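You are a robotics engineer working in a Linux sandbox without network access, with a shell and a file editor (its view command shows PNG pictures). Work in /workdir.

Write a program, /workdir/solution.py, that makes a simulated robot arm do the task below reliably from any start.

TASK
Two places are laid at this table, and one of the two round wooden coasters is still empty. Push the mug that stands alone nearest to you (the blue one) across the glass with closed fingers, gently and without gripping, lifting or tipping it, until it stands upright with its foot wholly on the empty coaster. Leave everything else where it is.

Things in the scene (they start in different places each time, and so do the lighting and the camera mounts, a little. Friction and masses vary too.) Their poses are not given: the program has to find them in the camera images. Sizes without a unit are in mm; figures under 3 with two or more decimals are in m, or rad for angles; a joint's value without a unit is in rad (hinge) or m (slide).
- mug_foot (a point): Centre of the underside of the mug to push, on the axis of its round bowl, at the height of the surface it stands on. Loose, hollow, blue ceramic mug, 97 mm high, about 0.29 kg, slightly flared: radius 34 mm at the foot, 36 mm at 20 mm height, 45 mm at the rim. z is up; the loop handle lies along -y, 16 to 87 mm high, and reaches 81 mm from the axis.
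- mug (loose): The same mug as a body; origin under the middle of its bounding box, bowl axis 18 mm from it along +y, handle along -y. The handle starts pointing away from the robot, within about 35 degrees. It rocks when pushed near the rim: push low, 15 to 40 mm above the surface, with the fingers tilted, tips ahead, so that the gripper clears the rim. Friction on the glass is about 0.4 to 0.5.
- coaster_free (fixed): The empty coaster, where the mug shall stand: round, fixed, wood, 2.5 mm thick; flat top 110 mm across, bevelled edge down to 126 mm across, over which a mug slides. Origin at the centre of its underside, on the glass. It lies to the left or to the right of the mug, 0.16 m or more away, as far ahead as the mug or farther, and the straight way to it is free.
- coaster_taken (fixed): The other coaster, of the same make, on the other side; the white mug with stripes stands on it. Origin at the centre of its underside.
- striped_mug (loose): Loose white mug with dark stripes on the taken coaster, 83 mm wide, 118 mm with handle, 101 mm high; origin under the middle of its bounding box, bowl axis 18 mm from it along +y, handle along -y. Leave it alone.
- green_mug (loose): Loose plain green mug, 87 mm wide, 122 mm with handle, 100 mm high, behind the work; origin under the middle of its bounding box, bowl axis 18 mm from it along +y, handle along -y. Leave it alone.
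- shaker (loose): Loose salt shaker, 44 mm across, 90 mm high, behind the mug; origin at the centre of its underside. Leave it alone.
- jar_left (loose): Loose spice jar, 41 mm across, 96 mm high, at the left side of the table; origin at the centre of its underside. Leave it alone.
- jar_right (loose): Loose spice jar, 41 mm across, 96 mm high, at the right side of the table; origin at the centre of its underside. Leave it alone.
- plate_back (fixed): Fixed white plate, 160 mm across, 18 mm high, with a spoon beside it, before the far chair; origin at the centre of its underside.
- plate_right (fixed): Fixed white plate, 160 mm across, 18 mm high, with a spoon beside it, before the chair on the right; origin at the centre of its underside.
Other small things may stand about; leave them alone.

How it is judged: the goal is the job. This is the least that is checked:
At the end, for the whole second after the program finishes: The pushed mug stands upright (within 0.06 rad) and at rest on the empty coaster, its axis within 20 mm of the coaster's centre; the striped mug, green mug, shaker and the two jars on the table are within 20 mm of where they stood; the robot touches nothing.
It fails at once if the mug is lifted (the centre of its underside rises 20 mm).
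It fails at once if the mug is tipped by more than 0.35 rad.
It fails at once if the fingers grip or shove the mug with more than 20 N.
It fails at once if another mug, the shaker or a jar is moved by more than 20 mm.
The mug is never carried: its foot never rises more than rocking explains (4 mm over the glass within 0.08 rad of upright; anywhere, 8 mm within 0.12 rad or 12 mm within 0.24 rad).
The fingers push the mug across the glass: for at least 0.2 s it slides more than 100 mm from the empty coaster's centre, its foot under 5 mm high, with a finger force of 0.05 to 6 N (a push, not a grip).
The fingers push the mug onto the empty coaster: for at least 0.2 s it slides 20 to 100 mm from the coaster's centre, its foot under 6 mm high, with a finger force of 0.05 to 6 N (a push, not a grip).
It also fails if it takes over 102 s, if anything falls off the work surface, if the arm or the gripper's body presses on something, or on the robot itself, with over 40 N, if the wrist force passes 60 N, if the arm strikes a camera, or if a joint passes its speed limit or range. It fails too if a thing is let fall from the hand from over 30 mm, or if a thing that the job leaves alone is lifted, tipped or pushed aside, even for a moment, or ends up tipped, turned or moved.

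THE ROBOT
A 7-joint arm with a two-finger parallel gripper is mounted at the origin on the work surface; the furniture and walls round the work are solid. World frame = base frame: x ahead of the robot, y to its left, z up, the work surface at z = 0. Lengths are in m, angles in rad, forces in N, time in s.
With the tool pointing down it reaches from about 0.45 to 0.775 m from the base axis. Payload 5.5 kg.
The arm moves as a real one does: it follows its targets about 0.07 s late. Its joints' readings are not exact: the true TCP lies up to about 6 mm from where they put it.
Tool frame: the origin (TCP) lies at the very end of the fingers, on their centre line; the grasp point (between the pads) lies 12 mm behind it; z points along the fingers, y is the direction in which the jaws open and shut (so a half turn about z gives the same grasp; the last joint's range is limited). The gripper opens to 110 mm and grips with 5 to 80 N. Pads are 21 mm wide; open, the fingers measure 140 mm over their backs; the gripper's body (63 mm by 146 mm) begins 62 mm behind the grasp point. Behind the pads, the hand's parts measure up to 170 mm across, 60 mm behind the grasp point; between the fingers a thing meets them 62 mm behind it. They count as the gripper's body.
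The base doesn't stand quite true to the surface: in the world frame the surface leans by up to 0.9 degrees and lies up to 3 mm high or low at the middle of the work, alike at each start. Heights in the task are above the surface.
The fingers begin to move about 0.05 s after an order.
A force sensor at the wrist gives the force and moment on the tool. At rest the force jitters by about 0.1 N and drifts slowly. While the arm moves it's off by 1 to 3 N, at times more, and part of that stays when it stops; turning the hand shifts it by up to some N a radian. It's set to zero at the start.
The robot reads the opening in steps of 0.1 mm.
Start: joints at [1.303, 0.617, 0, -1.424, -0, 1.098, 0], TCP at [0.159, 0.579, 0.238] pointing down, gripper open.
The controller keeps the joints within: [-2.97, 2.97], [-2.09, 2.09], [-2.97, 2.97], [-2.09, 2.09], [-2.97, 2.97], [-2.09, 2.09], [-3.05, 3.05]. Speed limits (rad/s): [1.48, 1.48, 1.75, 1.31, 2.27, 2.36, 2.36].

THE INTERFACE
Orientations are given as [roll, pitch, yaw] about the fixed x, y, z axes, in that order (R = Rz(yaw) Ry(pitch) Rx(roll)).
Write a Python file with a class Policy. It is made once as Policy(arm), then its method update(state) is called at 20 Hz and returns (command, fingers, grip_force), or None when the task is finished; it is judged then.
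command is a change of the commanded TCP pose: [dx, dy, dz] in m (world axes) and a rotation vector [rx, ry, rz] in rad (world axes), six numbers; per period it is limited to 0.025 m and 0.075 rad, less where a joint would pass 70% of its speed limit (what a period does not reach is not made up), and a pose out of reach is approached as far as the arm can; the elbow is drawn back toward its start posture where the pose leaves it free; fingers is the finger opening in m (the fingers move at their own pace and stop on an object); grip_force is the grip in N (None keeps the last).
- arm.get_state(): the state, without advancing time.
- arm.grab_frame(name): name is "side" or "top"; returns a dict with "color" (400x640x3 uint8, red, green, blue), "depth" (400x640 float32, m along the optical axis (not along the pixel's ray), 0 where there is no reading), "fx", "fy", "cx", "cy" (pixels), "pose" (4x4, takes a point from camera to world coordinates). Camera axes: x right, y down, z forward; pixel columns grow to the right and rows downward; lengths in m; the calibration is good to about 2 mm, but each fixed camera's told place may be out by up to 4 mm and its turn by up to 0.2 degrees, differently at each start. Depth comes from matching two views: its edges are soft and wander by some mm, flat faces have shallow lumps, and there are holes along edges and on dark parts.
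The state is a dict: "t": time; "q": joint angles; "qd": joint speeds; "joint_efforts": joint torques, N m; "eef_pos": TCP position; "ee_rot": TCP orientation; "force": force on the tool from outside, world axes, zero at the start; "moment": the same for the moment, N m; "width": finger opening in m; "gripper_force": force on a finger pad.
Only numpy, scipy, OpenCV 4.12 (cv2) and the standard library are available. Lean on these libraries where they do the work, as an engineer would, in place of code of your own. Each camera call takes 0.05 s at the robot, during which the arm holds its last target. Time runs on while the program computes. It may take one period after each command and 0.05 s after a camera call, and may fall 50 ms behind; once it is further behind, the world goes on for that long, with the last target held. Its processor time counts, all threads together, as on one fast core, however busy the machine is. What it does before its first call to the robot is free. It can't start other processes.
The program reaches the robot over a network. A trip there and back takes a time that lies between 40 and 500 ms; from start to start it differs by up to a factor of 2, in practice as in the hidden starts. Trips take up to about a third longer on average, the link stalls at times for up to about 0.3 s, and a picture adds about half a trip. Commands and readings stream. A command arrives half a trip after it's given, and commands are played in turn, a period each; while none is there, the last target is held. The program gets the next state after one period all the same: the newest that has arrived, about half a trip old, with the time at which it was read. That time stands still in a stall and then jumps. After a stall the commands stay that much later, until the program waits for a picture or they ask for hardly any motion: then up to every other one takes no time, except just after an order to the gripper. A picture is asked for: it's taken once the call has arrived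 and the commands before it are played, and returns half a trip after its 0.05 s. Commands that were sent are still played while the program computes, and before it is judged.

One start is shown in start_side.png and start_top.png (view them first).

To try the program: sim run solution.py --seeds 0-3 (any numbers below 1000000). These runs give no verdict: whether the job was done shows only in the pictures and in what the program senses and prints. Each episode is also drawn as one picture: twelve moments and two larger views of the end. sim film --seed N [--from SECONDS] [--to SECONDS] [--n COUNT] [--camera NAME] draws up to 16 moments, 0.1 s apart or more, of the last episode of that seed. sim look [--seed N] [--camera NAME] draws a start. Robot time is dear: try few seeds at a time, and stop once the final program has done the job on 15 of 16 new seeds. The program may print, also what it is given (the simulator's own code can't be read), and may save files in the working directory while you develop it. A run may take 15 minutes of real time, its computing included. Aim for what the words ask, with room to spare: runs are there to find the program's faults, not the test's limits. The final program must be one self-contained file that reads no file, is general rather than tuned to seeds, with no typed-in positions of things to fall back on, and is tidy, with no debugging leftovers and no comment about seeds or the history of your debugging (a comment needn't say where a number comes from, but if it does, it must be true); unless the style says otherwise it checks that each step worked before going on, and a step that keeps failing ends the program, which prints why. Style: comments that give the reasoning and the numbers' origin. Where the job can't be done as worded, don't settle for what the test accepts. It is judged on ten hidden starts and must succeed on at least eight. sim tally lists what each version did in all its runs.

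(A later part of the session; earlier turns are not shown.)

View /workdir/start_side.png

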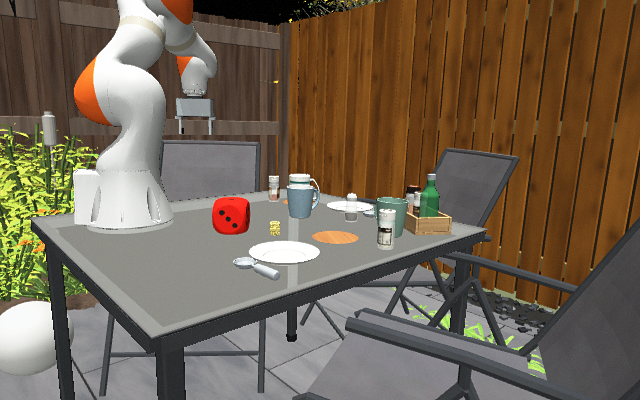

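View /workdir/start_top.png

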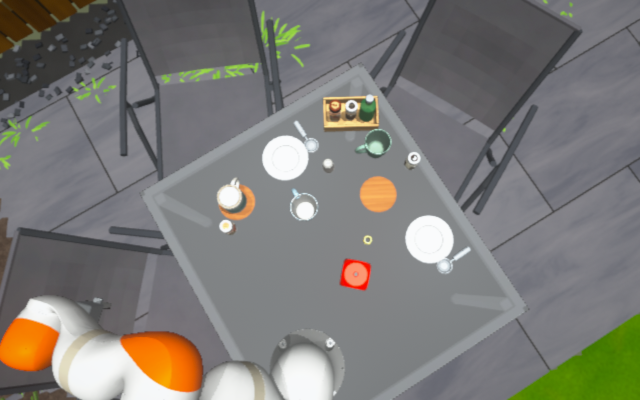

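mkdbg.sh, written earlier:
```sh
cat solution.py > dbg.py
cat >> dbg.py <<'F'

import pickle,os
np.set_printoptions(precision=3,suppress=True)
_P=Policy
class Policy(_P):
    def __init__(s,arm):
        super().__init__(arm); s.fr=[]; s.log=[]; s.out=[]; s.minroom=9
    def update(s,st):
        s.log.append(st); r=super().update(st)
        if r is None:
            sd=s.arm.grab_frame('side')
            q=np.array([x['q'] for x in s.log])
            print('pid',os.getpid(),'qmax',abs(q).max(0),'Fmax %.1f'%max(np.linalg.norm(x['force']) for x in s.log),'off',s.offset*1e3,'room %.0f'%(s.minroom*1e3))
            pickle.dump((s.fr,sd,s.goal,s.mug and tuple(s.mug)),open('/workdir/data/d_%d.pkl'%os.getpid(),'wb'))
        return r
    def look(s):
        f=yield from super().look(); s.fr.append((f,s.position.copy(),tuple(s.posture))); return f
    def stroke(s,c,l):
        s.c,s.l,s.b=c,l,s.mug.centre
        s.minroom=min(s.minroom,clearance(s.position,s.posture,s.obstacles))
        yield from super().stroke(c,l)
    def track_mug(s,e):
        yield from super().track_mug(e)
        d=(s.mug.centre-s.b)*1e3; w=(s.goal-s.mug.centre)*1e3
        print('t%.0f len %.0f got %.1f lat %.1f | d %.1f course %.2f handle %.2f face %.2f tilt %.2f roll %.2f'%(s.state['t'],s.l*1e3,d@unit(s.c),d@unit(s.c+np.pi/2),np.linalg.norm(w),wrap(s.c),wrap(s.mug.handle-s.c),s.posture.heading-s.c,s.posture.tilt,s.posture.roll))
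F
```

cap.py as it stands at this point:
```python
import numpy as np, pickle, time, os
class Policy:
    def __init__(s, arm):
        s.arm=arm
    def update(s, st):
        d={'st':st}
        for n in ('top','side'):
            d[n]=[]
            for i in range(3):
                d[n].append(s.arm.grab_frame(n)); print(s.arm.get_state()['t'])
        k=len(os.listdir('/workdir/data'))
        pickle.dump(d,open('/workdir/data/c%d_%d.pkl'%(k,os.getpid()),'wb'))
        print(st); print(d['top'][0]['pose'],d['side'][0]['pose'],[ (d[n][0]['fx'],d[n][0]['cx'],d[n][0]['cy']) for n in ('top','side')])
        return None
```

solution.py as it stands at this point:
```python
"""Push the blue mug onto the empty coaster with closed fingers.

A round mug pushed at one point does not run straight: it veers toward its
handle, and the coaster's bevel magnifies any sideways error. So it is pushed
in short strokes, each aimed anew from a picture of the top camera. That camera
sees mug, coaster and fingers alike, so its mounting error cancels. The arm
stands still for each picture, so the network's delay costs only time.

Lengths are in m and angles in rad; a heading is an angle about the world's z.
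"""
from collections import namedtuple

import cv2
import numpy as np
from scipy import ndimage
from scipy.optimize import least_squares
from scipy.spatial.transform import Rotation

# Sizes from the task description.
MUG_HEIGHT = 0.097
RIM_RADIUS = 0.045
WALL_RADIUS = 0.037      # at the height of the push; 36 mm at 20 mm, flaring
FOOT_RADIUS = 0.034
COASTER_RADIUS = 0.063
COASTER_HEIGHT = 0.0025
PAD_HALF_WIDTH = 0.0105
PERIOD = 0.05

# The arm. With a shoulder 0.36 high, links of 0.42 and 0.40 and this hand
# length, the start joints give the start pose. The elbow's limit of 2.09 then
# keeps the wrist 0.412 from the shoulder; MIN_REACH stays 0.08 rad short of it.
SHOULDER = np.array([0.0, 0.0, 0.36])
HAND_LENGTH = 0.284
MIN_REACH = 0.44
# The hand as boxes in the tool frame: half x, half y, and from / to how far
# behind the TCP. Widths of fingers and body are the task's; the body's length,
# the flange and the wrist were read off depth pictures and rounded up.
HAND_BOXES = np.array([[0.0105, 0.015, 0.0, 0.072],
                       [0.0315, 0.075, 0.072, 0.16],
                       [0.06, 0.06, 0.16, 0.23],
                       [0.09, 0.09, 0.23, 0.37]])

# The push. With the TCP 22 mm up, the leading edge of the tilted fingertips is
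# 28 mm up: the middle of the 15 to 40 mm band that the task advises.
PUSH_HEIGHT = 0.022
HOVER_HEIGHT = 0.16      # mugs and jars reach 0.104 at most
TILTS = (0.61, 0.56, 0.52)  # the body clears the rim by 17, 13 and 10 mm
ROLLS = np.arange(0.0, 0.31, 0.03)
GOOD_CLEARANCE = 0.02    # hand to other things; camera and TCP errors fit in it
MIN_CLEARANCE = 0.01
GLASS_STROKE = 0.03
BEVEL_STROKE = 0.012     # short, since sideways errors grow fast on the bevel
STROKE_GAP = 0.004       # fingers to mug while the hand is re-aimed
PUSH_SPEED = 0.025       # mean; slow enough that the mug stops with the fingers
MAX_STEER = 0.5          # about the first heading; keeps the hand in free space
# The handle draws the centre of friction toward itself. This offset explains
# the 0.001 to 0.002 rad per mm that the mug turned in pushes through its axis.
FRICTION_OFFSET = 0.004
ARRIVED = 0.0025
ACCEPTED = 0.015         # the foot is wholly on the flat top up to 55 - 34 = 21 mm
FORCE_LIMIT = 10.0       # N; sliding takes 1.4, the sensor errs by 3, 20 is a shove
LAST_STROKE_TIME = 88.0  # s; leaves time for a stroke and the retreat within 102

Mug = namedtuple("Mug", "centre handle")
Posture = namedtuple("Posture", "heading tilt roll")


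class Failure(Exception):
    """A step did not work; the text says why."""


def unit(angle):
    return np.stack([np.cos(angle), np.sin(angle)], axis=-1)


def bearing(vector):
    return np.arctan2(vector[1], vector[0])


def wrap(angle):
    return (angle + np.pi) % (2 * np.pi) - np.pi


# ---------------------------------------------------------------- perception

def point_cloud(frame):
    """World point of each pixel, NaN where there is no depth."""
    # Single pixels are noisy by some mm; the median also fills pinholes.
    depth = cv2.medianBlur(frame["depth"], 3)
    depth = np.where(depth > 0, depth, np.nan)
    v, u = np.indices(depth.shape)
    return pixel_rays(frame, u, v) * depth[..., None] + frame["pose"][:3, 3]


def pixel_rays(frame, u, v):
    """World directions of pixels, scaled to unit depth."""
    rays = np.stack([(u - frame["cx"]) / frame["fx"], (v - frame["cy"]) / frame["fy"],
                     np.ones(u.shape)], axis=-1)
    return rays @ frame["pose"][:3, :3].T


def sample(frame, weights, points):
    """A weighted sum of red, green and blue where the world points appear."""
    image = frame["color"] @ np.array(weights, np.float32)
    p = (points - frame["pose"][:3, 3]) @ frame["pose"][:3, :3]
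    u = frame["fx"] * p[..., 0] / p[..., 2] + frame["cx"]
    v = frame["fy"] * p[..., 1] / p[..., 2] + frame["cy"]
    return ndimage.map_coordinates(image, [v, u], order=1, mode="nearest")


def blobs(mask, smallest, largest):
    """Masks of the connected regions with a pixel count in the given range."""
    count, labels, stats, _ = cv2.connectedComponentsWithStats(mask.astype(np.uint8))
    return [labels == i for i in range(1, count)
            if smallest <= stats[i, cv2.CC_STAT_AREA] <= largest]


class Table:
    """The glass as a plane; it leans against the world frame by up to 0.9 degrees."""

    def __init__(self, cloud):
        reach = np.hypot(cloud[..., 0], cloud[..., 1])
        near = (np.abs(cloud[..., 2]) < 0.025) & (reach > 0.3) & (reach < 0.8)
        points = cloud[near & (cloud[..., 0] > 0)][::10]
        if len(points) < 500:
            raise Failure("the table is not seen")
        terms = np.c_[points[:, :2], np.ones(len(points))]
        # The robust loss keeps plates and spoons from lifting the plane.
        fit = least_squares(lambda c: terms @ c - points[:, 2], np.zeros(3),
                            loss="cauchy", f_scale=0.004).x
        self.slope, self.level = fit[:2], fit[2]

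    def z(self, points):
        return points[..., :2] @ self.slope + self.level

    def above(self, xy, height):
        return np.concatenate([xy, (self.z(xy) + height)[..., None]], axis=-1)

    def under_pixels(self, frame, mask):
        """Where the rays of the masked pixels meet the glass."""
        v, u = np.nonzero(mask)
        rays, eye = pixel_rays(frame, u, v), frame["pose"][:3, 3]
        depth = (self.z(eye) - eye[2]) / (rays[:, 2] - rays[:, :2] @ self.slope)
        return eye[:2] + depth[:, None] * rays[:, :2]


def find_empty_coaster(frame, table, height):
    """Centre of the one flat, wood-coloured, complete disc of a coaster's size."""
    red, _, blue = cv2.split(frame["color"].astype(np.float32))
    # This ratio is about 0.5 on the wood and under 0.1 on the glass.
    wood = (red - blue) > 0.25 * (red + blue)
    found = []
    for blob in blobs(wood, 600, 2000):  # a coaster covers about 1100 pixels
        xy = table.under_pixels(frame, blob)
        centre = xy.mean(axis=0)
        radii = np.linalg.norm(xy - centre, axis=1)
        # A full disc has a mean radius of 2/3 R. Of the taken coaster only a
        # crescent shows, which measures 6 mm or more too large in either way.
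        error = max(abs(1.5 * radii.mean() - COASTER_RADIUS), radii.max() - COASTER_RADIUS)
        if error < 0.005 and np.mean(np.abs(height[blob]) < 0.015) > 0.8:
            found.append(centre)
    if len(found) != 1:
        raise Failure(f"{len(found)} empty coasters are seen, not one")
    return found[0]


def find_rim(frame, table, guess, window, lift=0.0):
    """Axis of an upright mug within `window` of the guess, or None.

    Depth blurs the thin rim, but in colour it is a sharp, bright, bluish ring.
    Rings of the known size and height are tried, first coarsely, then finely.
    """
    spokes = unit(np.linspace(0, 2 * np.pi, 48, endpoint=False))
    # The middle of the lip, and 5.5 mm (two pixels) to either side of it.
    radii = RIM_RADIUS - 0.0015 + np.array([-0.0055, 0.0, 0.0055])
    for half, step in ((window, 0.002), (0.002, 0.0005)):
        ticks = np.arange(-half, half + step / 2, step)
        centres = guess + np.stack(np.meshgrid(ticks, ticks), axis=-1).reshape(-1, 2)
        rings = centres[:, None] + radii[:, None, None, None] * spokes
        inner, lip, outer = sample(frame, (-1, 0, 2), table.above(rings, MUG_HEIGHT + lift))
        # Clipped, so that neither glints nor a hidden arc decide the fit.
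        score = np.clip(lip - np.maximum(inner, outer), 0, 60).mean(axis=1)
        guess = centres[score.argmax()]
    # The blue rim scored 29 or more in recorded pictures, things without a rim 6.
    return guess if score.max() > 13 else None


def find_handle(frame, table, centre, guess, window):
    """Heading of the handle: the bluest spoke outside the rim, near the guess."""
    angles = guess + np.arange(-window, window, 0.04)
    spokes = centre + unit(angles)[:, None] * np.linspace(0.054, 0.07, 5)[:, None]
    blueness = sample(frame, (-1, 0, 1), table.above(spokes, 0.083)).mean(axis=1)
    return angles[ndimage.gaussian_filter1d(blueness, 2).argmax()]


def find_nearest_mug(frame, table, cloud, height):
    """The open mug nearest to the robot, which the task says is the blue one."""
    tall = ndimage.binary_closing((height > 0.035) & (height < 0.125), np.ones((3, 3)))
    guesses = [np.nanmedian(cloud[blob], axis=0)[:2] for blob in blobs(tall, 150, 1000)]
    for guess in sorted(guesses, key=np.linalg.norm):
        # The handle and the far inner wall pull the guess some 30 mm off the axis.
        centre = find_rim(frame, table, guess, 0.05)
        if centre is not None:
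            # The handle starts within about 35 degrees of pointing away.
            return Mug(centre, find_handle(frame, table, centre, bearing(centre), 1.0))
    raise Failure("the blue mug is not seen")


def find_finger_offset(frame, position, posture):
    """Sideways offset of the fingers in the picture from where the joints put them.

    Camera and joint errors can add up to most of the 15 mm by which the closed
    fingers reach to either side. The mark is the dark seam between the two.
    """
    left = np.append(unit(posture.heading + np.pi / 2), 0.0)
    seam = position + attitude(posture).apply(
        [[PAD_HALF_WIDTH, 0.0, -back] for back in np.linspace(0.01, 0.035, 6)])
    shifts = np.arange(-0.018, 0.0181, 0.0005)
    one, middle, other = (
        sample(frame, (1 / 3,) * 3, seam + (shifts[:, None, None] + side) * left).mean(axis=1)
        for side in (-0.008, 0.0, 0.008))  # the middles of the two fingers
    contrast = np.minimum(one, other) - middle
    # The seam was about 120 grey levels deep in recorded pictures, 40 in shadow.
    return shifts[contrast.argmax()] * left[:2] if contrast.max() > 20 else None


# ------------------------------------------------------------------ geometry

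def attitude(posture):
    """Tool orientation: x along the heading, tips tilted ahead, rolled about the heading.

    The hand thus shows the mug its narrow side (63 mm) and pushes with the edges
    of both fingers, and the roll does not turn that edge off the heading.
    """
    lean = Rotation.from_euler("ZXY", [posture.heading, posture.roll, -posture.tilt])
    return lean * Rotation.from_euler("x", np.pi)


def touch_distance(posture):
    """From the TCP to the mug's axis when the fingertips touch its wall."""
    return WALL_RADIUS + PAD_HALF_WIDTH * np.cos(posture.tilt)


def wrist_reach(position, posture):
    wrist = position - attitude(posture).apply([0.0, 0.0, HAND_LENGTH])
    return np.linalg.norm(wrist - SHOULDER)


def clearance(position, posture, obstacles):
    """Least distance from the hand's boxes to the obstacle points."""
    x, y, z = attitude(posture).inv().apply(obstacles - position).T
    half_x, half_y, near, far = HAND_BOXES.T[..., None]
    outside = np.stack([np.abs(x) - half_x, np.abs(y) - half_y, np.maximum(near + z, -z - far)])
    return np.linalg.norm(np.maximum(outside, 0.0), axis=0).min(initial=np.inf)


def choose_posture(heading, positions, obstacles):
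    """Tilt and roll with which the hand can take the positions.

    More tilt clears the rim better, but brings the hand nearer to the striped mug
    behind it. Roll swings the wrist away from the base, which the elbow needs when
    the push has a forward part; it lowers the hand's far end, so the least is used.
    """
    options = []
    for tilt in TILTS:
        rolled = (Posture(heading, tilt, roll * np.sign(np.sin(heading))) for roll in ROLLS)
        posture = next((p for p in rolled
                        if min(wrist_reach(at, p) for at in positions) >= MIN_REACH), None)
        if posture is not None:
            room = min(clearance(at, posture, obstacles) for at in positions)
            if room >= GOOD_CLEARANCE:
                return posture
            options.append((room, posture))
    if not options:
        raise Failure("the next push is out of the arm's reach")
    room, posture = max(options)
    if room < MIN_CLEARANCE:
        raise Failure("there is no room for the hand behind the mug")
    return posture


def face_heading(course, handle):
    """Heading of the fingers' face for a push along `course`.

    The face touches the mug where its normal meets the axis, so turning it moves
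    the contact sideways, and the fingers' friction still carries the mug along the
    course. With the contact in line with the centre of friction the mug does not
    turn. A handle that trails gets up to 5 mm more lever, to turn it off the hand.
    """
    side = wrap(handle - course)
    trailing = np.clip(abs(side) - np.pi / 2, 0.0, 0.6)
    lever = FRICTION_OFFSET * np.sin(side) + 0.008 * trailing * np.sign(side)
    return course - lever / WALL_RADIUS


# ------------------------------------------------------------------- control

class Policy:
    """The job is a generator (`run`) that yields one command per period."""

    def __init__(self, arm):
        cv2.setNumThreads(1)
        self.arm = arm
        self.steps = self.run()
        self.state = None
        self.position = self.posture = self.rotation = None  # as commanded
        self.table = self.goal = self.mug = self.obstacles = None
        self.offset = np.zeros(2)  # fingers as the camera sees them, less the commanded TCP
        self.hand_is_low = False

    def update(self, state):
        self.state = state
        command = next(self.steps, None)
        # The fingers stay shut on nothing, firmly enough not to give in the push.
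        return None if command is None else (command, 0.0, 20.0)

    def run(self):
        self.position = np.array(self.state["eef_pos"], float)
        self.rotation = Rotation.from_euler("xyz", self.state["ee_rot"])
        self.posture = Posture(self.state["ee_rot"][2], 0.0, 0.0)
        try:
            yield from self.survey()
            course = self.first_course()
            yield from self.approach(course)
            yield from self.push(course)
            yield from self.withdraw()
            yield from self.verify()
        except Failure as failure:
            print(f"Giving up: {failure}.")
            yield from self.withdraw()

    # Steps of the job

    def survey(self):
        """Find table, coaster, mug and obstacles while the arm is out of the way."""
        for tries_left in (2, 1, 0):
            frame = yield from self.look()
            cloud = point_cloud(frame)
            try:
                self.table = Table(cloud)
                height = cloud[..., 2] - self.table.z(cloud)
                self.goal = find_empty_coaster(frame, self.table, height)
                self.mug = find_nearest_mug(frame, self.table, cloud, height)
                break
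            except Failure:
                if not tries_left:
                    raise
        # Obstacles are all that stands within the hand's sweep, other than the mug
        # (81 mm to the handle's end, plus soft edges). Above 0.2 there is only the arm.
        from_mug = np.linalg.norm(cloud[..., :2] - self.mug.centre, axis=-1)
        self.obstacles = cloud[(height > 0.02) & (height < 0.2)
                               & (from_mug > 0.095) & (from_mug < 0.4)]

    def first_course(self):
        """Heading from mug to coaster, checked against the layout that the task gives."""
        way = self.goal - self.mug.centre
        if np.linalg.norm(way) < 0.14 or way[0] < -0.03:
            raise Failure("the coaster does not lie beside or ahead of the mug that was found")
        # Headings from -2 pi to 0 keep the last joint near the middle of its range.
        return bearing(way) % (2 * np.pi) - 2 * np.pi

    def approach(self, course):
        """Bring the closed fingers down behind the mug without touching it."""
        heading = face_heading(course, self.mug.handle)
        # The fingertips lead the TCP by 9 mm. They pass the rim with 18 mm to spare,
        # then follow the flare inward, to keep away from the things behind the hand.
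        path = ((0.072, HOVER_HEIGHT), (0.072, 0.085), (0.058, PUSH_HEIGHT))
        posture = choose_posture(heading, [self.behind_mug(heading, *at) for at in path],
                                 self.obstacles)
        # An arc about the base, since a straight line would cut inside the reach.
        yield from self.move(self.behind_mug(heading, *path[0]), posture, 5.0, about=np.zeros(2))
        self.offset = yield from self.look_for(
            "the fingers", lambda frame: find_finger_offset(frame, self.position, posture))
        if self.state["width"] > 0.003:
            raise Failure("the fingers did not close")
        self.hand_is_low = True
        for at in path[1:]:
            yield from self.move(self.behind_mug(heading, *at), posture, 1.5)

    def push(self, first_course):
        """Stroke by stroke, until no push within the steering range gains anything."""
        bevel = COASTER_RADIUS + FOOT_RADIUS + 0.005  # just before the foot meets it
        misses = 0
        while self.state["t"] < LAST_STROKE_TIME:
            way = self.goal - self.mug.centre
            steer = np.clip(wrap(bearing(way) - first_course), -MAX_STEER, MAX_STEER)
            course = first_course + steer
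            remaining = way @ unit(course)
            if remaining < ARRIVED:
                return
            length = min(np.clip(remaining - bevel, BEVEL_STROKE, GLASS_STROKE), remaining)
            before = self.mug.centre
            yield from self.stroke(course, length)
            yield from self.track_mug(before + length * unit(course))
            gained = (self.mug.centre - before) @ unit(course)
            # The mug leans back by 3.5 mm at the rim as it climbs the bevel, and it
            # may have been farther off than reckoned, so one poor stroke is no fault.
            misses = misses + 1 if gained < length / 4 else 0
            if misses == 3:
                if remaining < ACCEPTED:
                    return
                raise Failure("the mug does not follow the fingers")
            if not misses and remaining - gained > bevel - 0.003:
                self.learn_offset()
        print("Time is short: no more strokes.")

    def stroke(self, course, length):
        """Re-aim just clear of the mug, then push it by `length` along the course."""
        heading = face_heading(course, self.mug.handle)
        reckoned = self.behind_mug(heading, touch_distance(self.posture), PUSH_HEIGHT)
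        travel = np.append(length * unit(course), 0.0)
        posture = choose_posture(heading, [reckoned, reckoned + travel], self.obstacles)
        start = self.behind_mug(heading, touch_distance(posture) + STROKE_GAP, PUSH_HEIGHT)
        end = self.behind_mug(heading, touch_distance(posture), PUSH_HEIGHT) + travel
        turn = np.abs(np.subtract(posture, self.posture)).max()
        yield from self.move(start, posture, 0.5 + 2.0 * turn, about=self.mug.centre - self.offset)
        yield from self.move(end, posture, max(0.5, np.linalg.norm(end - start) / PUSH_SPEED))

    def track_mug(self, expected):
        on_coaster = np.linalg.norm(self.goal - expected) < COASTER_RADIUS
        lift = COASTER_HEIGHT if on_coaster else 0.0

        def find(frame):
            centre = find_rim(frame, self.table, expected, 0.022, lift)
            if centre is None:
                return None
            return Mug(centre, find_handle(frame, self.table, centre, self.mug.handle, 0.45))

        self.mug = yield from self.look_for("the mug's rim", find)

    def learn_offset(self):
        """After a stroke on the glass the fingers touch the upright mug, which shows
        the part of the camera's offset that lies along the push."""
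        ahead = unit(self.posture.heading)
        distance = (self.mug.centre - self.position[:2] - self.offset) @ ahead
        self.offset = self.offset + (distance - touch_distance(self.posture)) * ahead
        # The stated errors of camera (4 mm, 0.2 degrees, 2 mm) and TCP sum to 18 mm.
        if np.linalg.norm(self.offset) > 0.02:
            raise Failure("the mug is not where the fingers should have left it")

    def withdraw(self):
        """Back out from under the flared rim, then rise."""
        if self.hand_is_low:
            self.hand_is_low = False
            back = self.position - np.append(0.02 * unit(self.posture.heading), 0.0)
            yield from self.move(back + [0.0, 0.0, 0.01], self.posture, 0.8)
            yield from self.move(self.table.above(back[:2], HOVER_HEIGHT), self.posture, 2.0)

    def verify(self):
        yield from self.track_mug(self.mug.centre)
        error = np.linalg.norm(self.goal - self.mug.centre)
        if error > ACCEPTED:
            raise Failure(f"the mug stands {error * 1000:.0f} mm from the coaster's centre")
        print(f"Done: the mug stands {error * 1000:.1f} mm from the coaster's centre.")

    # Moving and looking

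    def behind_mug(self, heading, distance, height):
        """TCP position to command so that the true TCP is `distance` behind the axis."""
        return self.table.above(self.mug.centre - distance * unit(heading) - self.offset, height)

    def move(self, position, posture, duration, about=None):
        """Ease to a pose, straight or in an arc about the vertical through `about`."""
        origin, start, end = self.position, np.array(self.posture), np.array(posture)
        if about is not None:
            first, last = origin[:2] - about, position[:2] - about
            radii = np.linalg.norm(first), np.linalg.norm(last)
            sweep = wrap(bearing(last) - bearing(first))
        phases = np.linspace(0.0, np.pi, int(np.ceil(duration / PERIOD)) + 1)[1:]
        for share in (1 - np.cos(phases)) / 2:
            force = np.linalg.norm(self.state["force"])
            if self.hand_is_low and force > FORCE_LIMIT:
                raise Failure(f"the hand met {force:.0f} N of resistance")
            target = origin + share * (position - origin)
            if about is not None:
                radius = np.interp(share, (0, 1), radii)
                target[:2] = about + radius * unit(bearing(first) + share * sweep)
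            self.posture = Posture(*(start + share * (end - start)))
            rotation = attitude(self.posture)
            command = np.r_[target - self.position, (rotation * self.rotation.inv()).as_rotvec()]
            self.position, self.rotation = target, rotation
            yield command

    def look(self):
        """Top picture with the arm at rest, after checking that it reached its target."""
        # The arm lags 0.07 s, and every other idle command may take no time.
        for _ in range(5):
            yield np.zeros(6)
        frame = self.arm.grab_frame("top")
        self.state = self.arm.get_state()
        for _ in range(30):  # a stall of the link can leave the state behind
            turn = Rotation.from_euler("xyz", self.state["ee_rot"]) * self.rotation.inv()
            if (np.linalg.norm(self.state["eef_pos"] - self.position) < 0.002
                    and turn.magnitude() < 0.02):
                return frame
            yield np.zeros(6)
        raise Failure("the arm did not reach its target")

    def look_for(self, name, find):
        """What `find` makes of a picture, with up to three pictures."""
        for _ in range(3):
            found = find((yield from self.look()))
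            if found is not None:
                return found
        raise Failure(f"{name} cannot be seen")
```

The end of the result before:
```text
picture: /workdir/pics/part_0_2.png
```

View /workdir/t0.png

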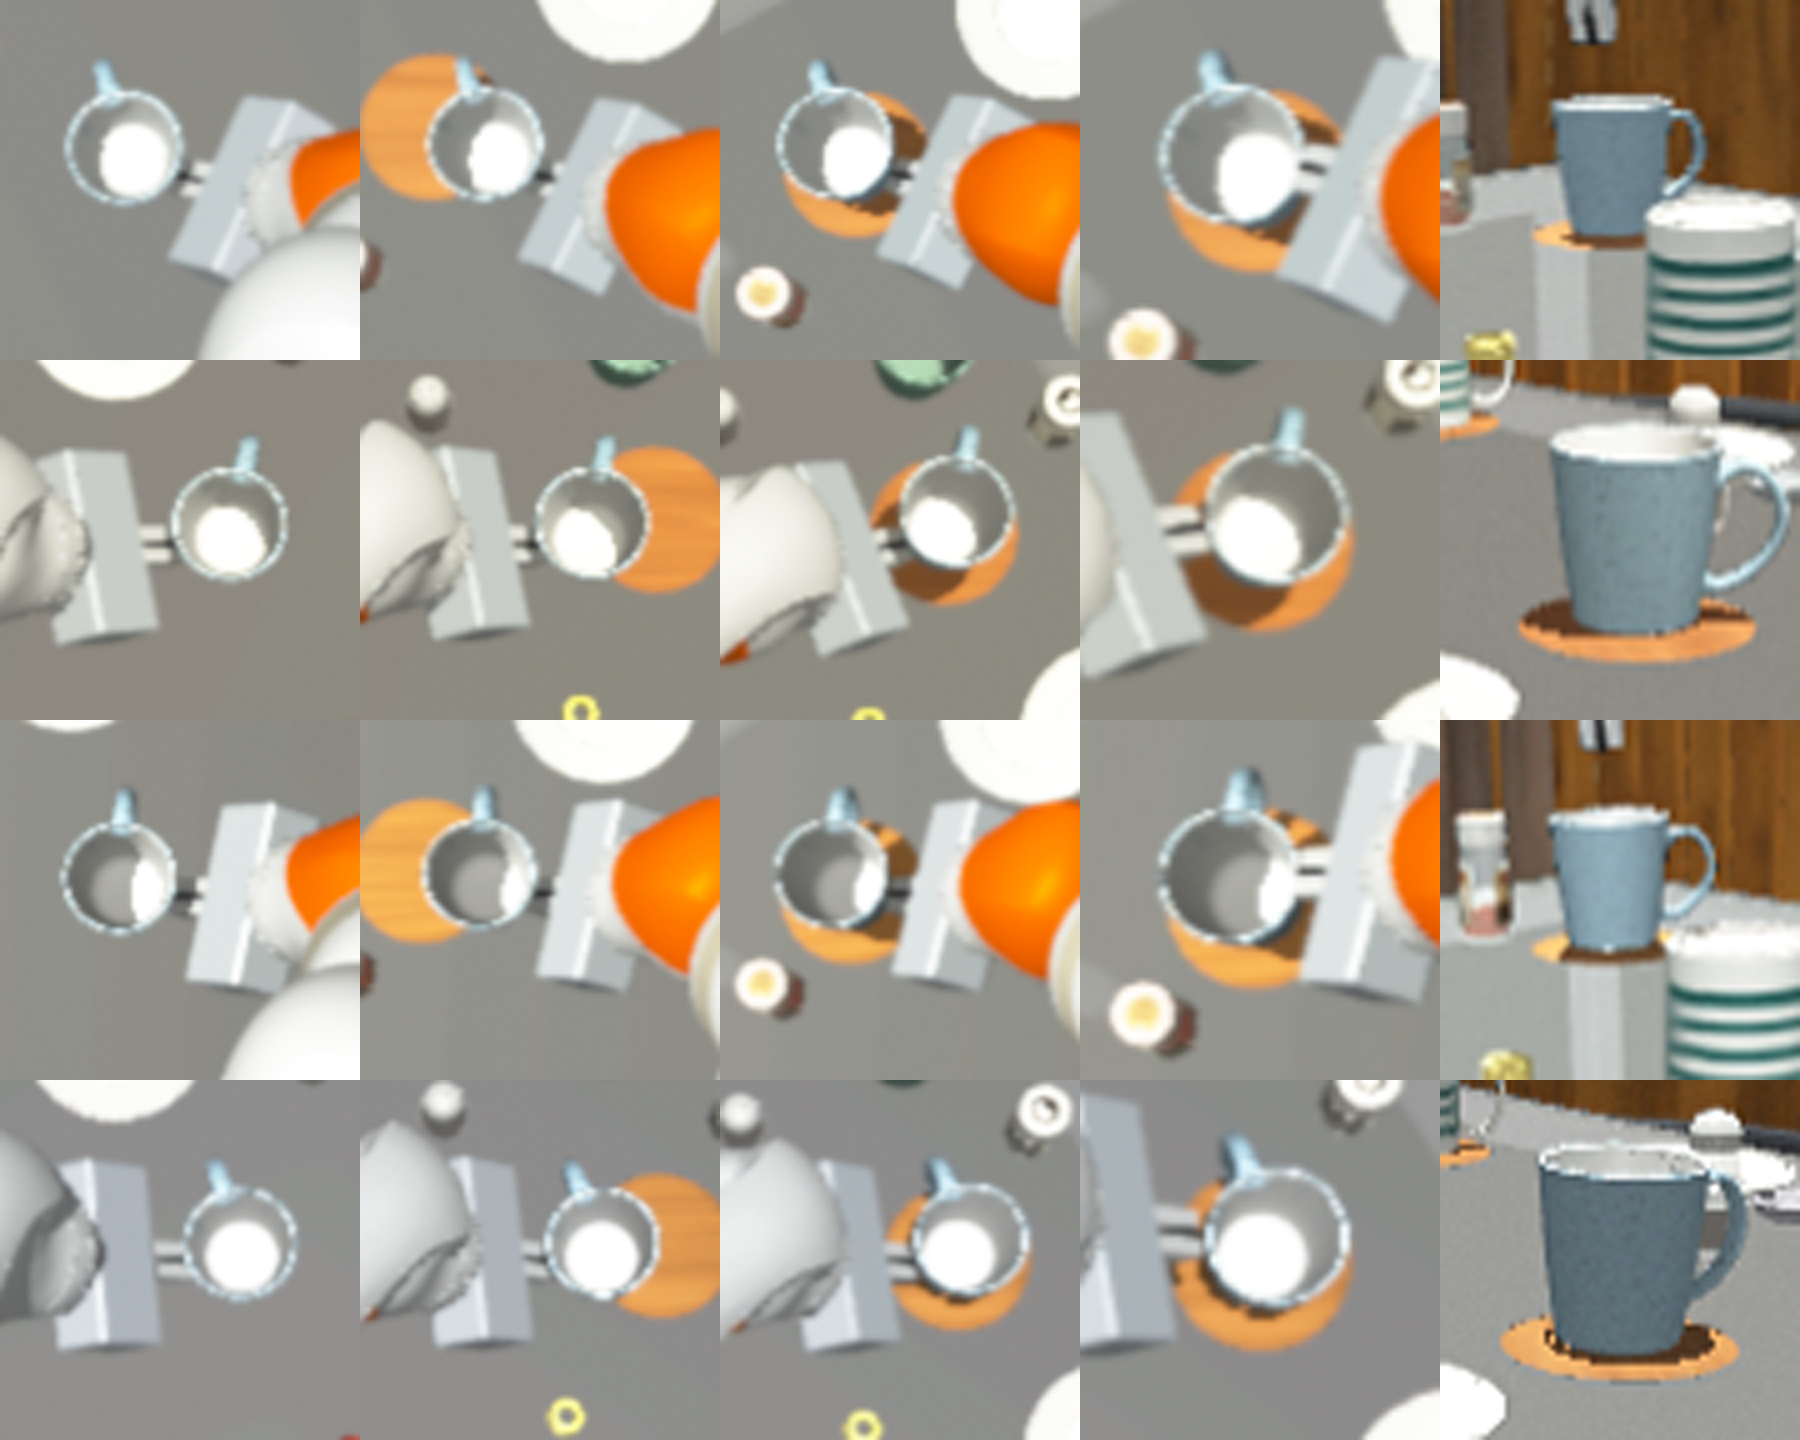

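```bash
cd /workdir; mkdir -p lk; for s in $(seq 100 129); do p=$(sim look --seed $s --camera top | grep -o '/workdir/[^ ]*png'); cp $p lk/$s.png; done; python3 -c "
import cv2,glob,numpy as np
I=[cv2.imread(f) for f in sorted(glob.glob('lk/*'))];print(I[0].shape)
I=[cv2.resize(cv2.resize(i,(640,400))[115:265,200:440],None,fx=1.5,fy=1.5) for i in I]
cv2.imwrite('t0.png',np.vstack([np.hstack(I[k:k+5]) for k in range(0,30,5)]))"
```

View /workdir/t0.png

```text
(400, 640, 3)
```

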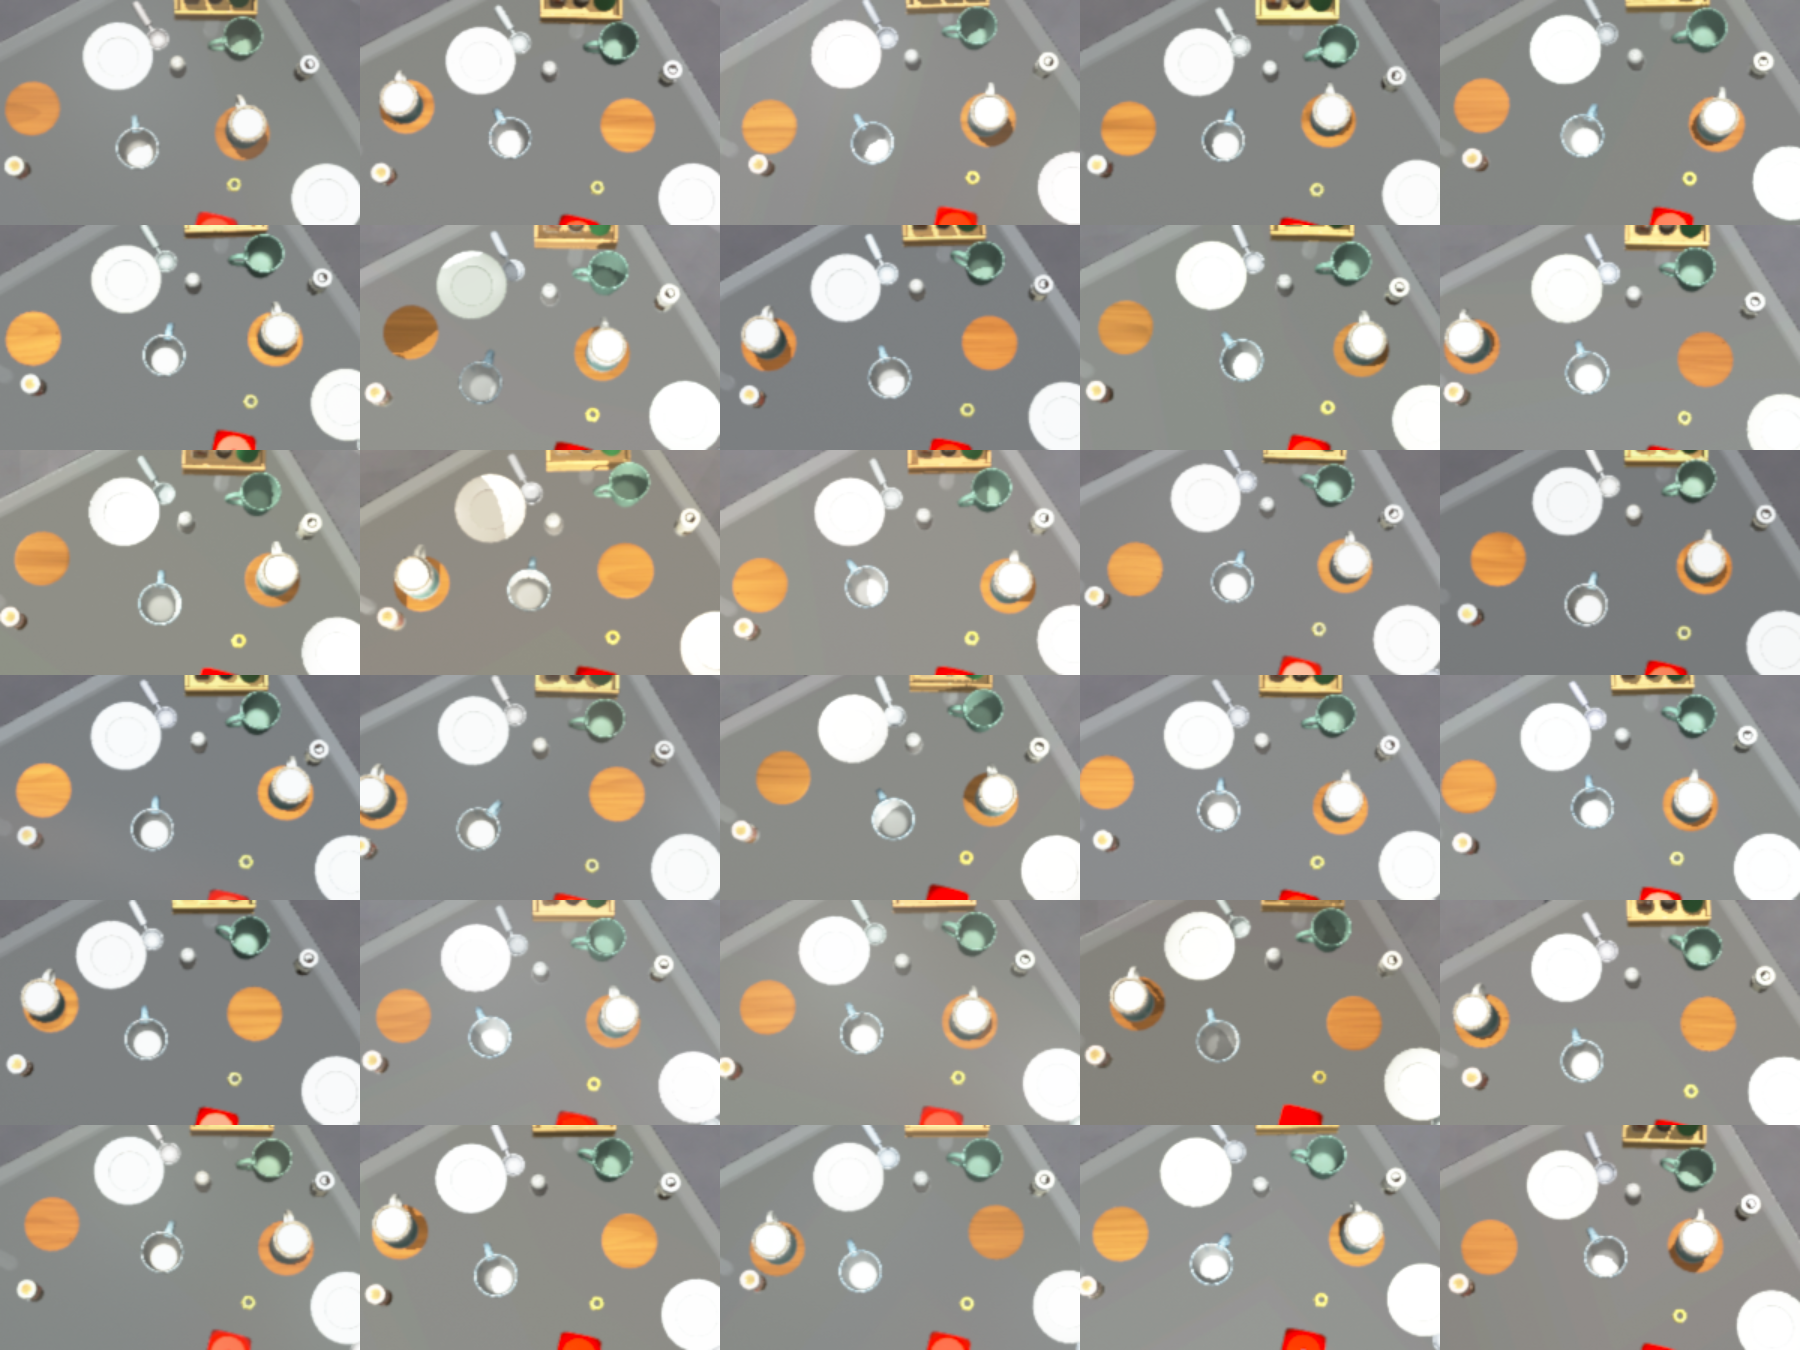

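```bash
cd /workdir; python3 - <<'E'
s=open('solution.py').read()
a=s.index('        """Back out from under'); b=s.index('    def verify')
s=s[:a]+'''        """Back out from under the flared rim, then rise out of the camera's way.

        The rise is steeper than the hand's tilt, so it gains room behind the hand.
        """
        if self.hand_is_low:
            self.hand_is_low = False
            touching, ahead = self.position[:2], unit(self.posture.heading)
            for back, height, duration in ((0.015, PUSH_HEIGHT + 0.012, 0.8),
                                           (0.06, max(HOVER_HEIGHT, self.position[2]), 2.0)):
                yield from self.move(self.table.above(touching - back * ahead, height),
                                     self.posture, duration)

'''+s[b:]
s=s.replace('''            touching, ahead = self.position[:2], unit(self.posture.heading)
            for back, height, duration in ((0.015, PUSH_HEIGHT + 0.012, 0.8),
                                           (0.06, max(HOVER_HEIGHT, self.position[2]), 2.0)):
                yield from self.move(self.table.above(touching - back * ahead, height),
                                     self.posture, duration)
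''','''            start, back = self.position, -unit(self.posture.heading)
            yield from self.move(start + np.append(0.015 * back, 0.012), self.posture, 0.8)
            yield from self.move(start + np.append(0.06 * back, HOVER_HEIGHT - PUSH_HEIGHT),
                                 self.posture, 2.0)
''')
s=s.replace('''            # The mug leans back by 3.5 mm at the rim as it climbs the bevel, and it
            # may have been farther off than reckoned, so one poor stroke is no fault.''','''            # The mug leans back as it climbs the coaster, so that its rim falls up to
            # 6 mm short in a stroke: one poor stroke is no fault.''')
open('solution.py','w').write(s)
m=open('mkdbg.sh').read()
m=m.replace("cat solution.py > dbg.py","sed -e 's/^    return guess if score.max/    SC.append(int(score.max()))\\n&/' -e 's/^    return shifts.contrast/    print(\"seam\",contrast.max())\\n&/' solution.py > dbg.py").replace("_P=Policy","_P=Policy; SC=[]").replace("            pickle.dump","            print('scores',SC)\n            pickle.dump")
open('mkdbg.sh','w').write(m)
E
sh mkdbg.sh; sim run dbg.py --seeds 106,111,123,127
```

```text
seed 106: ran (47.71 s, 0.12 s of it while the program computed)
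  peaks (forces smoothed over 0.04 s; joint_speed as a share of its limit): {'wrist_N': 7.06, 'joint_speed': 0.37}
  printed:
    seam 62.67576
    t13 len 30 got 23.5 lat 2.1 | d 188.7 course 0.94 handle -1.17 face 0.10 tilt 0.61 roll 0.18
    t16 len 30 got 29.6 lat -0.3 | d 159.1 course 0.93 handle -1.17 face 0.10 tilt 0.61 roll 0.15
    t18 len 30 got 29.9 lat 1.8 | d 129.2 course 0.93 handle -1.14 face 0.10 tilt 0.61 roll 0.12
    t21 len 27 got 26.2 lat 0.5 | d 103.0 course 0.92 handle -1.09 face 0.10 tilt 0.61 roll 0.09
    t23 len 12 got 12.0 lat 0.0 | d 91.0 course 0.91 handle -1.10 face 0.10 tilt 0.61 roll 0.03
    t25 len 12 got 9.1 lat -2.8 | d 81.9 course 0.91 handle -1.15 face 0.10 tilt 0.61 roll 0.00
    t27 len 12 got 7.8 lat 0.7 | d 74.1 course 0.95 handle -1.19 face 0.10 tilt 0.61 roll 0.00
    t30 len 12 got 7.1 lat -1.8 | d 67.0 course 0.94 handle -1.19 face 0.10 tilt 0.61 roll 0.00
    t32 len 12 got 12.4 lat 0.3 | d 54.6 course 0.96 handle -1.27 face 0.10 tilt 0.61 roll 0.00
    t34 len 12 got 11.7 lat 0.4 | d 42.9 course 0.96 handle -1.24 face 0.10 tilt 0.61 roll 0.00
    t36 len 12 got 11.7 lat 0.4 | d 31.2 course 0.95 handle -1.24 face 0.10 tilt 0.61 roll 0.00
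    t38 len 12 got 11.5 lat 1.5 | d 19.8 course 0.94 handle -1.15 face 0.10 tilt 0.61 roll 0.00
    t40 len 12 got 12.1 lat 0.7 | d 7.7 course 0.86 handle -1.09 face 0.10 tilt 0.61 roll 0.00
    t42 len 8 got 8.4 lat 0.7 | d 1.0 course 0.77 handle -1.01 face 0.09 tilt 0.61 roll 0.00
    t46 len 8 got 8.8 lat 1.1 | d 1.5 course 0.77 handle -1.02 face 0.09 tilt 0.61 roll 0.00
    Done: the mug stands 1.5 mm from the coaster's centre.
    pid 1717 qmax [1.303 1.025 0.792 2.065 1.094 1.302 2.121] Fmax 8.0 off [-8.582 -3.694] room 49
    scores [1, 4, 23, 39, 35, 36, 29, 27, 32, 31, 32, 28, 28, 26, 26, 28, 31, 30]
seed 111: ran (48.76 s, 0.16 s of it while the program computed)
  peaks (forces smoothed over 0.04 s; joint_speed as a share of its limit): {'wrist_N': 3.81, 'joint_speed': 0.16}
  printed:
    seam 98.67023
    t13 len 30 got 37.4 lat 0.8 | d 183.2 course -1.33 handle 1.25 face -0.10 tilt 0.61 roll 0.00
    t16 len 30 got 30.0 lat -0.0 | d 153.2 course -1.34 handle 1.28 face -0.10 tilt 0.61 roll 0.00
    t19 len 30 got 29.9 lat -0.5 | d 123.3 course -1.34 handle 1.31 face -0.10 tilt 0.61 roll 0.00
    t21 len 21 got 19.3 lat 0.5 | d 103.9 course -1.33 handle 1.30 face -0.10 tilt 0.61 roll 0.00
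    t23 len 12 got 12.9 lat -0.7 | d 91.1 course -1.34 handle 1.29 face -0.10 tilt 0.61 roll 0.00
    t26 len 12 got 9.7 lat 1.1 | d 81.4 course -1.33 handle 1.32 face -0.10 tilt 0.61 roll 0.00
    t28 len 12 got 9.0 lat 0.2 | d 72.4 course -1.34 handle 1.32 face -0.10 tilt 0.61 roll 0.00
    t30 len 12 got 7.5 lat 0.5 | d 64.9 course -1.35 handle 1.31 face -0.10 tilt 0.61 roll 0.00
    t32 len 12 got 12.5 lat -0.1 | d 52.5 course -1.35 handle 1.39 face -0.10 tilt 0.61 roll 0.00
    t34 len 12 got 11.3 lat -0.9 | d 41.2 course -1.35 handle 1.34 face -0.11 tilt 0.61 roll 0.00
    t36 len 12 got 11.8 lat -1.0 | d 29.4 course -1.33 handle 1.35 face -0.10 tilt 0.61 roll 0.00
    t39 len 12 got 11.4 lat -0.3 | d 18.0 course -1.30 handle 1.30 face -0.10 tilt 0.61 roll 0.00
    t41 len 12 got 11.9 lat -0.5 | d 6.2 course -1.28 handle 1.27 face -0.10 tilt 0.61 roll 0.00
    t43 len 6 got 5.4 lat -0.8 | d 1.1 course -1.20 handle 1.19 face -0.10 tilt 0.61 roll 0.00
    t47 len 6 got 5.8 lat -0.9 | d 1.0 course -1.20 handle 1.22 face -0.10 tilt 0.61 roll 0.00
    Done: the mug stands 1.0 mm from the coaster's centre.
    pid 1718 qmax [1.303 1.015 0.58  1.87  0.518 1.249 1.434] Fmax 6.1 off [-1.756 -5.52 ] room 21
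    scores [1, 4, 20, 29, 29, 30, 23, 26, 24, 22, 24, 20, 21, 25, 24, 22, 19, 17]
seed 123: ran (58.86 s, 0.25 s of it while the program computed)
  peaks (forces smoothed over 0.04 s; joint_speed as a share of its limit): {'wrist_N': 1.17, 'joint_speed': 0.19}
  printed:
    seam 71.795654
    t13 len 30 got 27.9 lat -0.1 | d 282.8 course -1.37 handle 1.68 face -0.13 tilt 0.61 roll 0.00
    t15 len 30 got 29.4 lat -0.4 | d 253.4 course -1.37 handle 1.67 face -0.13 tilt 0.61 roll 0.00
    t18 len 30 got 29.9 lat -0.5 | d 223.5 course -1.37 handle 1.66 face -0.13 tilt 0.61 roll 0.00
    t21 len 30 got 29.4 lat -0.4 | d 194.1 course -1.37 handle 1.65 face -0.13 tilt 0.61 roll 0.00
    t23 len 30 got 30.4 lat -0.6 | d 163.7 course -1.37 handle 1.68 face -0.12 tilt 0.61 roll 0.00
    t26 len 30 got 29.5 lat 0.1 | d 134.2 course -1.36 handle 1.66 face -0.13 tilt 0.61 roll 0.00
    t29 len 30 got 29.8 lat -1.0 | d 104.4 course -1.37 handle 1.69 face -0.13 tilt 0.61 roll 0.00
    t31 len 12 got 11.0 lat 0.2 | d 93.3 course -1.36 handle 1.63 face -0.13 tilt 0.61 roll 0.00
    t33 len 12 got 8.9 lat 2.2 | d 84.5 course -1.36 handle 1.67 face -0.12 tilt 0.61 roll 0.00
    t35 len 12 got 7.1 lat -1.6 | d 77.4 course -1.38 handle 1.68 face -0.13 tilt 0.61 roll 0.00
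    t37 len 12 got 6.8 lat -0.4 | d 70.6 course -1.36 handle 1.69 face -0.13 tilt 0.61 roll 0.00
    t39 len 12 got 5.9 lat 0.3 | d 64.7 course -1.36 handle 1.67 face -0.13 tilt 0.61 roll 0.00
    t41 len 12 got 4.2 lat -0.4 | d 60.4 course -1.36 handle 1.67 face -0.13 tilt 0.61 roll 0.00
    t43 len 12 got 12.1 lat 0.5 | d 48.3 course -1.36 handle 1.73 face -0.13 tilt 0.61 roll 0.00
    t45 len 12 got 10.2 lat -1.2 | d 38.1 course -1.37 handle 1.73 face -0.14 tilt 0.61 roll 0.00
    t47 len 12 got 10.2 lat -1.1 | d 27.9 course -1.33 handle 1.65 face -0.14 tilt 0.61 roll 0.00
    t49 len 12 got 11.7 lat -1.0 | d 16.2 course -1.29 handle 1.64 face -0.12 tilt 0.61 roll 0.00
    t51 len 12 got 12.8 lat -0.8 | d 3.5 course -1.24 handle 1.61 face -0.11 tilt 0.61 roll 0.00
    t53 len 4 got 3.5 lat 1.8 | d 1.8 course -1.01 handle 1.38 face -0.11 tilt 0.61 roll 0.00
    t57 len 4 got 3.5 lat 1.8 | d 1.8 course -1.01 handle 1.37 face -0.11 tilt 0.61 roll 0.00
    Done: the mug stands 1.8 mm from the coaster's centre.
    pid 1723 qmax [1.303 1.031 0.698 2.055 0.49  1.207 1.655] Fmax 3.0 off [-0.23   3.242] room 23
    scores [5, 5, 4, 53, 51, 52, 50, 45, 44, 41, 40, 39, 42, 47, 46, 47, 47, 34, 37, 32, 26, 33, 34, 33]
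seed 127: ran (3.13 s, 0.12 s of it while the program computed)
  peaks (forces smoothed over 0.04 s; joint_speed as a share of its limit): {'wrist_N': 0.05, 'joint_speed': 0.0}
  printed:
    Giving up: there is no room for the hand behind the mug.
    pid 1720 qmax [1.303 0.617 0.    1.424 0.    1.098 0.   ] Fmax 0.1 off [0. 0.] room 9000
    scores [2, 3, 38]
seed 106 drawn, picture: /workdir/pics/film_16_106.png
seed 111 drawn, picture: /workdir/pics/film_16_111.png
seed 123 drawn, picture: /workdir/pics/film_16_123.png
seed 127 drawn, picture: /workdir/pics/film_16_127.png
4 run
```

```bash
cd /workdir; cat > t4.py <<'E'
import pickle,glob,itertools
from solution import *
np.set_printoptions(precision=3,suppress=True,linewidth=170)
def surv(f):
    c=point_cloud(f);T=Table(c);h=c[...,2]-T.z(c);m=find_nearest_mug(f,T,c,h);g=find_empty_coaster(f,T,h)
    d=np.linalg.norm(c[...,:2]-m.centre,axis=-1)
    return T,m,g,c[(h>.02)&(h<.2)&(d>.095)&(d<.4)]
fr=pickle.load(open('data/d_1720.pkl','rb'))[0];T,m,g,ob=surv(fr[0][0]);c=bearing(g-m.centre);print(m,g,c)
hi=ob[(ob[:,2]>.08)&(ob[:,1]>.1)&(ob[:,0]>.48)];print(hi.mean(0),np.linalg.norm(hi[:,:2]-m.centre,axis=1).min())
rim=T.above(m.centre+.045*unit(np.linspace(0,6.28,100)),.097)
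for dh,t,r,h in itertools.product((-.13,.1,.25),(.61,.52,.44),(-.1,0,.1),(.022,.028)):
    po=Posture(c+dh,t,-r);at=T.above(m.centre-.05*unit(c+dh),h);to=T.above(m.centre-touch_distance(po)*unit(c+dh),h)
    print(dh,t,r,h,'room %.0f rim %.0f reach %.3f'%(clearance(at,po,ob)*1e3,clearance(to,po,rim)*1e3,wrist_reach(at,po)))
# ring weights, tip edge
spokes = unit(np.linspace(0, 2 * np.pi, 48, endpoint=False));radii=.0435+np.array([-.0055,0,.0055])
for n in (1208,1206,1207,1211,1717,1718,1723):
    fr=pickle.load(open('data/d_%d.pkl'%n,'rb'))[0];T,m,g,ob=surv(fr[0][0]);out=[]
    for f,c0 in ((fr[0][0],m.centre),(fr[-1][0],g)):
      for W in ([(-1,0,2)],[(-2,0,2)],[(-2,0,3)],[(-1,0,2),(-3,0,3)]):
        k=np.arange(-.025,.0251,.001);cs=c0+np.stack(np.meshgrid(k,k),-1).reshape(-1,2)
        R=[]
        for w in W:
            i,l,o=sample(f,w,T.above(cs[:,None]+radii[:,None,None,None]*spokes,.097));R.append(l-np.maximum(i,o))
        s=np.clip(np.max(R,0),0,60).mean(1);b=cs[s.argmax()]
        out.append('%2.0f/%2.0f'%(s.max(),s[np.linalg.norm(cs-b,axis=1)>.006].max()))
    f,p,po=fr[1];po=Posture(*po);o=find_finger_offset(f,p,po);left=np.append(unit(po.heading+np.pi/2),0)
    tip=p+np.append(o,0)+attitude(po).apply([.0105,0,0]);sh=np.arange(-.018,.0181,.002)
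    pts=tip+sh[:,None]*np.append(unit(po.heading),0)
    a,b,c=[sample(f,(1/3,)*3,pts+s*left) for s in (-.008,0,.008)]
    f2,p2,po2=fr[2];u=unit(po2[0]);m2=find_rim(f2,T,p2[:2]+.046*u,.02)
    print(n,out,'along %.1f'%(((m2-p2[:2])@u-.0456)*1e3));print('    ',(np.minimum(a,c)-b).astype(int))
E
python3 t4.py
```

```text
Mug(centre=array([0.471, 0.021]), handle=np.float64(0.36498293338291404)) [ 0.571 -0.279] -1.249221409309373
[0.536 0.21  0.101] 0.16248800677012348
-0.13 0.61 -0.1 0.022 room 12 rim 16 reach 0.478
-0.13 0.61 -0.1 0.028 room 15 rim 18 reach 0.476
-0.13 0.61 0 0.022 room 5 rim 16 reach 0.499
-0.13 0.61 0 0.028 room 8 rim 18 reach 0.498
-0.13 0.61 0.1 0.022 room 0 rim 16 reach 0.521
-0.13 0.61 0.1 0.028 room 2 rim 18 reach 0.520
-0.13 0.52 -0.1 0.022 room 21 rim 10 reach 0.467
-0.13 0.52 -0.1 0.028 room 23 rim 13 reach 0.466
-0.13 0.52 0 0.022 room 15 rim 10 reach 0.491
-0.13 0.52 0 0.028 room 18 rim 13 reach 0.490
-0.13 0.52 0.1 0.022 room 8 rim 10 reach 0.514
-0.13 0.52 0.1 0.028 room 11 rim 13 reach 0.513
-0.13 0.44 -0.1 0.022 room 29 rim 5 reach 0.460
-0.13 0.44 -0.1 0.028 room 31 rim 10 reach 0.459
-0.13 0.44 0 0.022 room 23 rim 5 reach 0.484
-0.13 0.44 0 0.028 room 26 rim 10 reach 0.483
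-0.13 0.44 0.1 0.022 room 16 rim 5 reach 0.509
-0.13 0.44 0.1 0.028 room 19 rim 10 reach 0.508
0.1 0.61 -0.1 0.022 room 26 rim 16 reach 0.430
0.1 0.61 -0.1 0.028 room 26 rim 18 reach 0.429
0.1 0.61 0 0.022 room 19 rim 16 reach 0.452
0.1 0.61 0 0.028 room 19 rim 18 reach 0.451
0.1 0.61 0.1 0.022 room 11 rim 16 reach 0.475
0.1 0.61 0.1 0.028 room 12 rim 18 reach 0.474
0.1 0.52 -0.1 0.022 room 28 rim 10 reach 0.424
0.1 0.52 -0.1 0.028 room 29 rim 13 reach 0.423
0.1 0.52 0 0.022 room 20 rim 10 reach 0.448
0.1 0.52 0 0.028 room 22 rim 13 reach 0.447
0.1 0.52 0.1 0.022 room 12 rim 10 reach 0.472
0.1 0.52 0.1 0.028 room 13 rim 13 reach 0.471
0.1 0.44 -0.1 0.022 room 32 rim 5 reach 0.421
0.1 0.44 -0.1 0.028 room 33 rim 10 reach 0.420
0.1 0.44 0 0.022 room 24 rim 5 reach 0.446
0.1 0.44 0 0.028 room 26 rim 10 reach 0.445
0.1 0.44 0.1 0.022 room 16 rim 5 reach 0.471
0.1 0.44 0.1 0.028 room 19 rim 10 reach 0.470
0.25 0.61 -0.1 0.022 room 45 rim 16 reach 0.399
0.25 0.61 -0.1 0.028 room 44 rim 18 reach 0.398
0.25 0.61 0 0.022 room 38 rim 16 reach 0.421
0.25 0.61 0 0.028 room 38 rim 18 reach 0.420
0.25 0.61 0.1 0.022 room 30 rim 16 reach 0.444
0.25 0.61 0.1 0.028 room 31 rim 18 reach 0.443
0.25 0.52 -0.1 0.022 room 45 rim 10 reach 0.396
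0.25 0.52 -0.1 0.028 room 44 rim 13 reach 0.395
0.25 0.52 0 0.022 room 38 rim 10 reach 0.420
0.25 0.52 0 0.028 room 38 rim 13 reach 0.419
0.25 0.52 0.1 0.022 room 30 rim 10 reach 0.444
0.25 0.52 0.1 0.028 room 31 rim 13 reach 0.443
0.25 0.44 -0.1 0.022 room 45 rim 5 reach 0.396
0.25 0.44 -0.1 0.028 room 45 rim 10 reach 0.395
0.25 0.44 0 0.022 room 38 rim 5 reach 0.421
0.25 0.44 0 0.028 room 38 rim 10 reach 0.419
0.25 0.44 0.1 0.022 room 30 rim 5 reach 0.446
0.25 0.44 0.1 0.028 room 31 rim 10 reach 0.445
1208 ['42/12', '26/ 8', '49/14', '50/14', '29/11', '12/ 9', '28/12', '30/17'] along -0.9
     [-37 -32 -19  19  55  73  83  83  86  55  22   4   0   0  -4 -15 -15  -7  -9]
1206 ['41/12', '28/ 7', '47/14', '48/15', '28/14', ' 9/ 6', '27/12', '33/16'] along -1.4
     [-36 -19   9  38  65  83  96  90  62  24   5   0   0   0   0   0   0  -2  -5]
1207 ['40/11', '23/ 6', '44/12', '47/13', '32/12', '12/ 8', '31/13', '33/16'] along 2.4
     [-24  -7  14  38  64  84 102 117 122 102  53  18   1   0  -4 -22 -39 -36  -7]
1211 ['44/16', '25/ 7', '46/17', '50/17', '32/12', '17/11', '35/14', '41/20'] along 7.2
     [-13   1  16  28  46  64  83  92  98 101  99  88  56  26   4   0   0   0  -7]
1717 ['24/ 7', '22/ 6', '34/10', '36/ 9', '31/13', '14/10', '35/16', '35/16'] along -6.6
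     [-86 -77 -72 -65 -41 -14   3   0  -1   0   0   0  -3 -12 -16  -1   2   0 -12]
1718 ['21/12', '20/ 6', '26/16', '34/15', '18/ 9', '13/ 7', '19/10', '25/11'] along 7.3
     [ -2  12  29  45  59  68  77  88  98 109 102  84  49  22   5   0   0   0  -1]
1723 ['54/14', '25/ 6', '56/16', '54/15', '34/13', '17/ 8', '39/14', '36/17'] along -2.1
     [-3  2 14 27 39 48 52 47 26 12  2  0  0  0  0  0  0  0  0]
```

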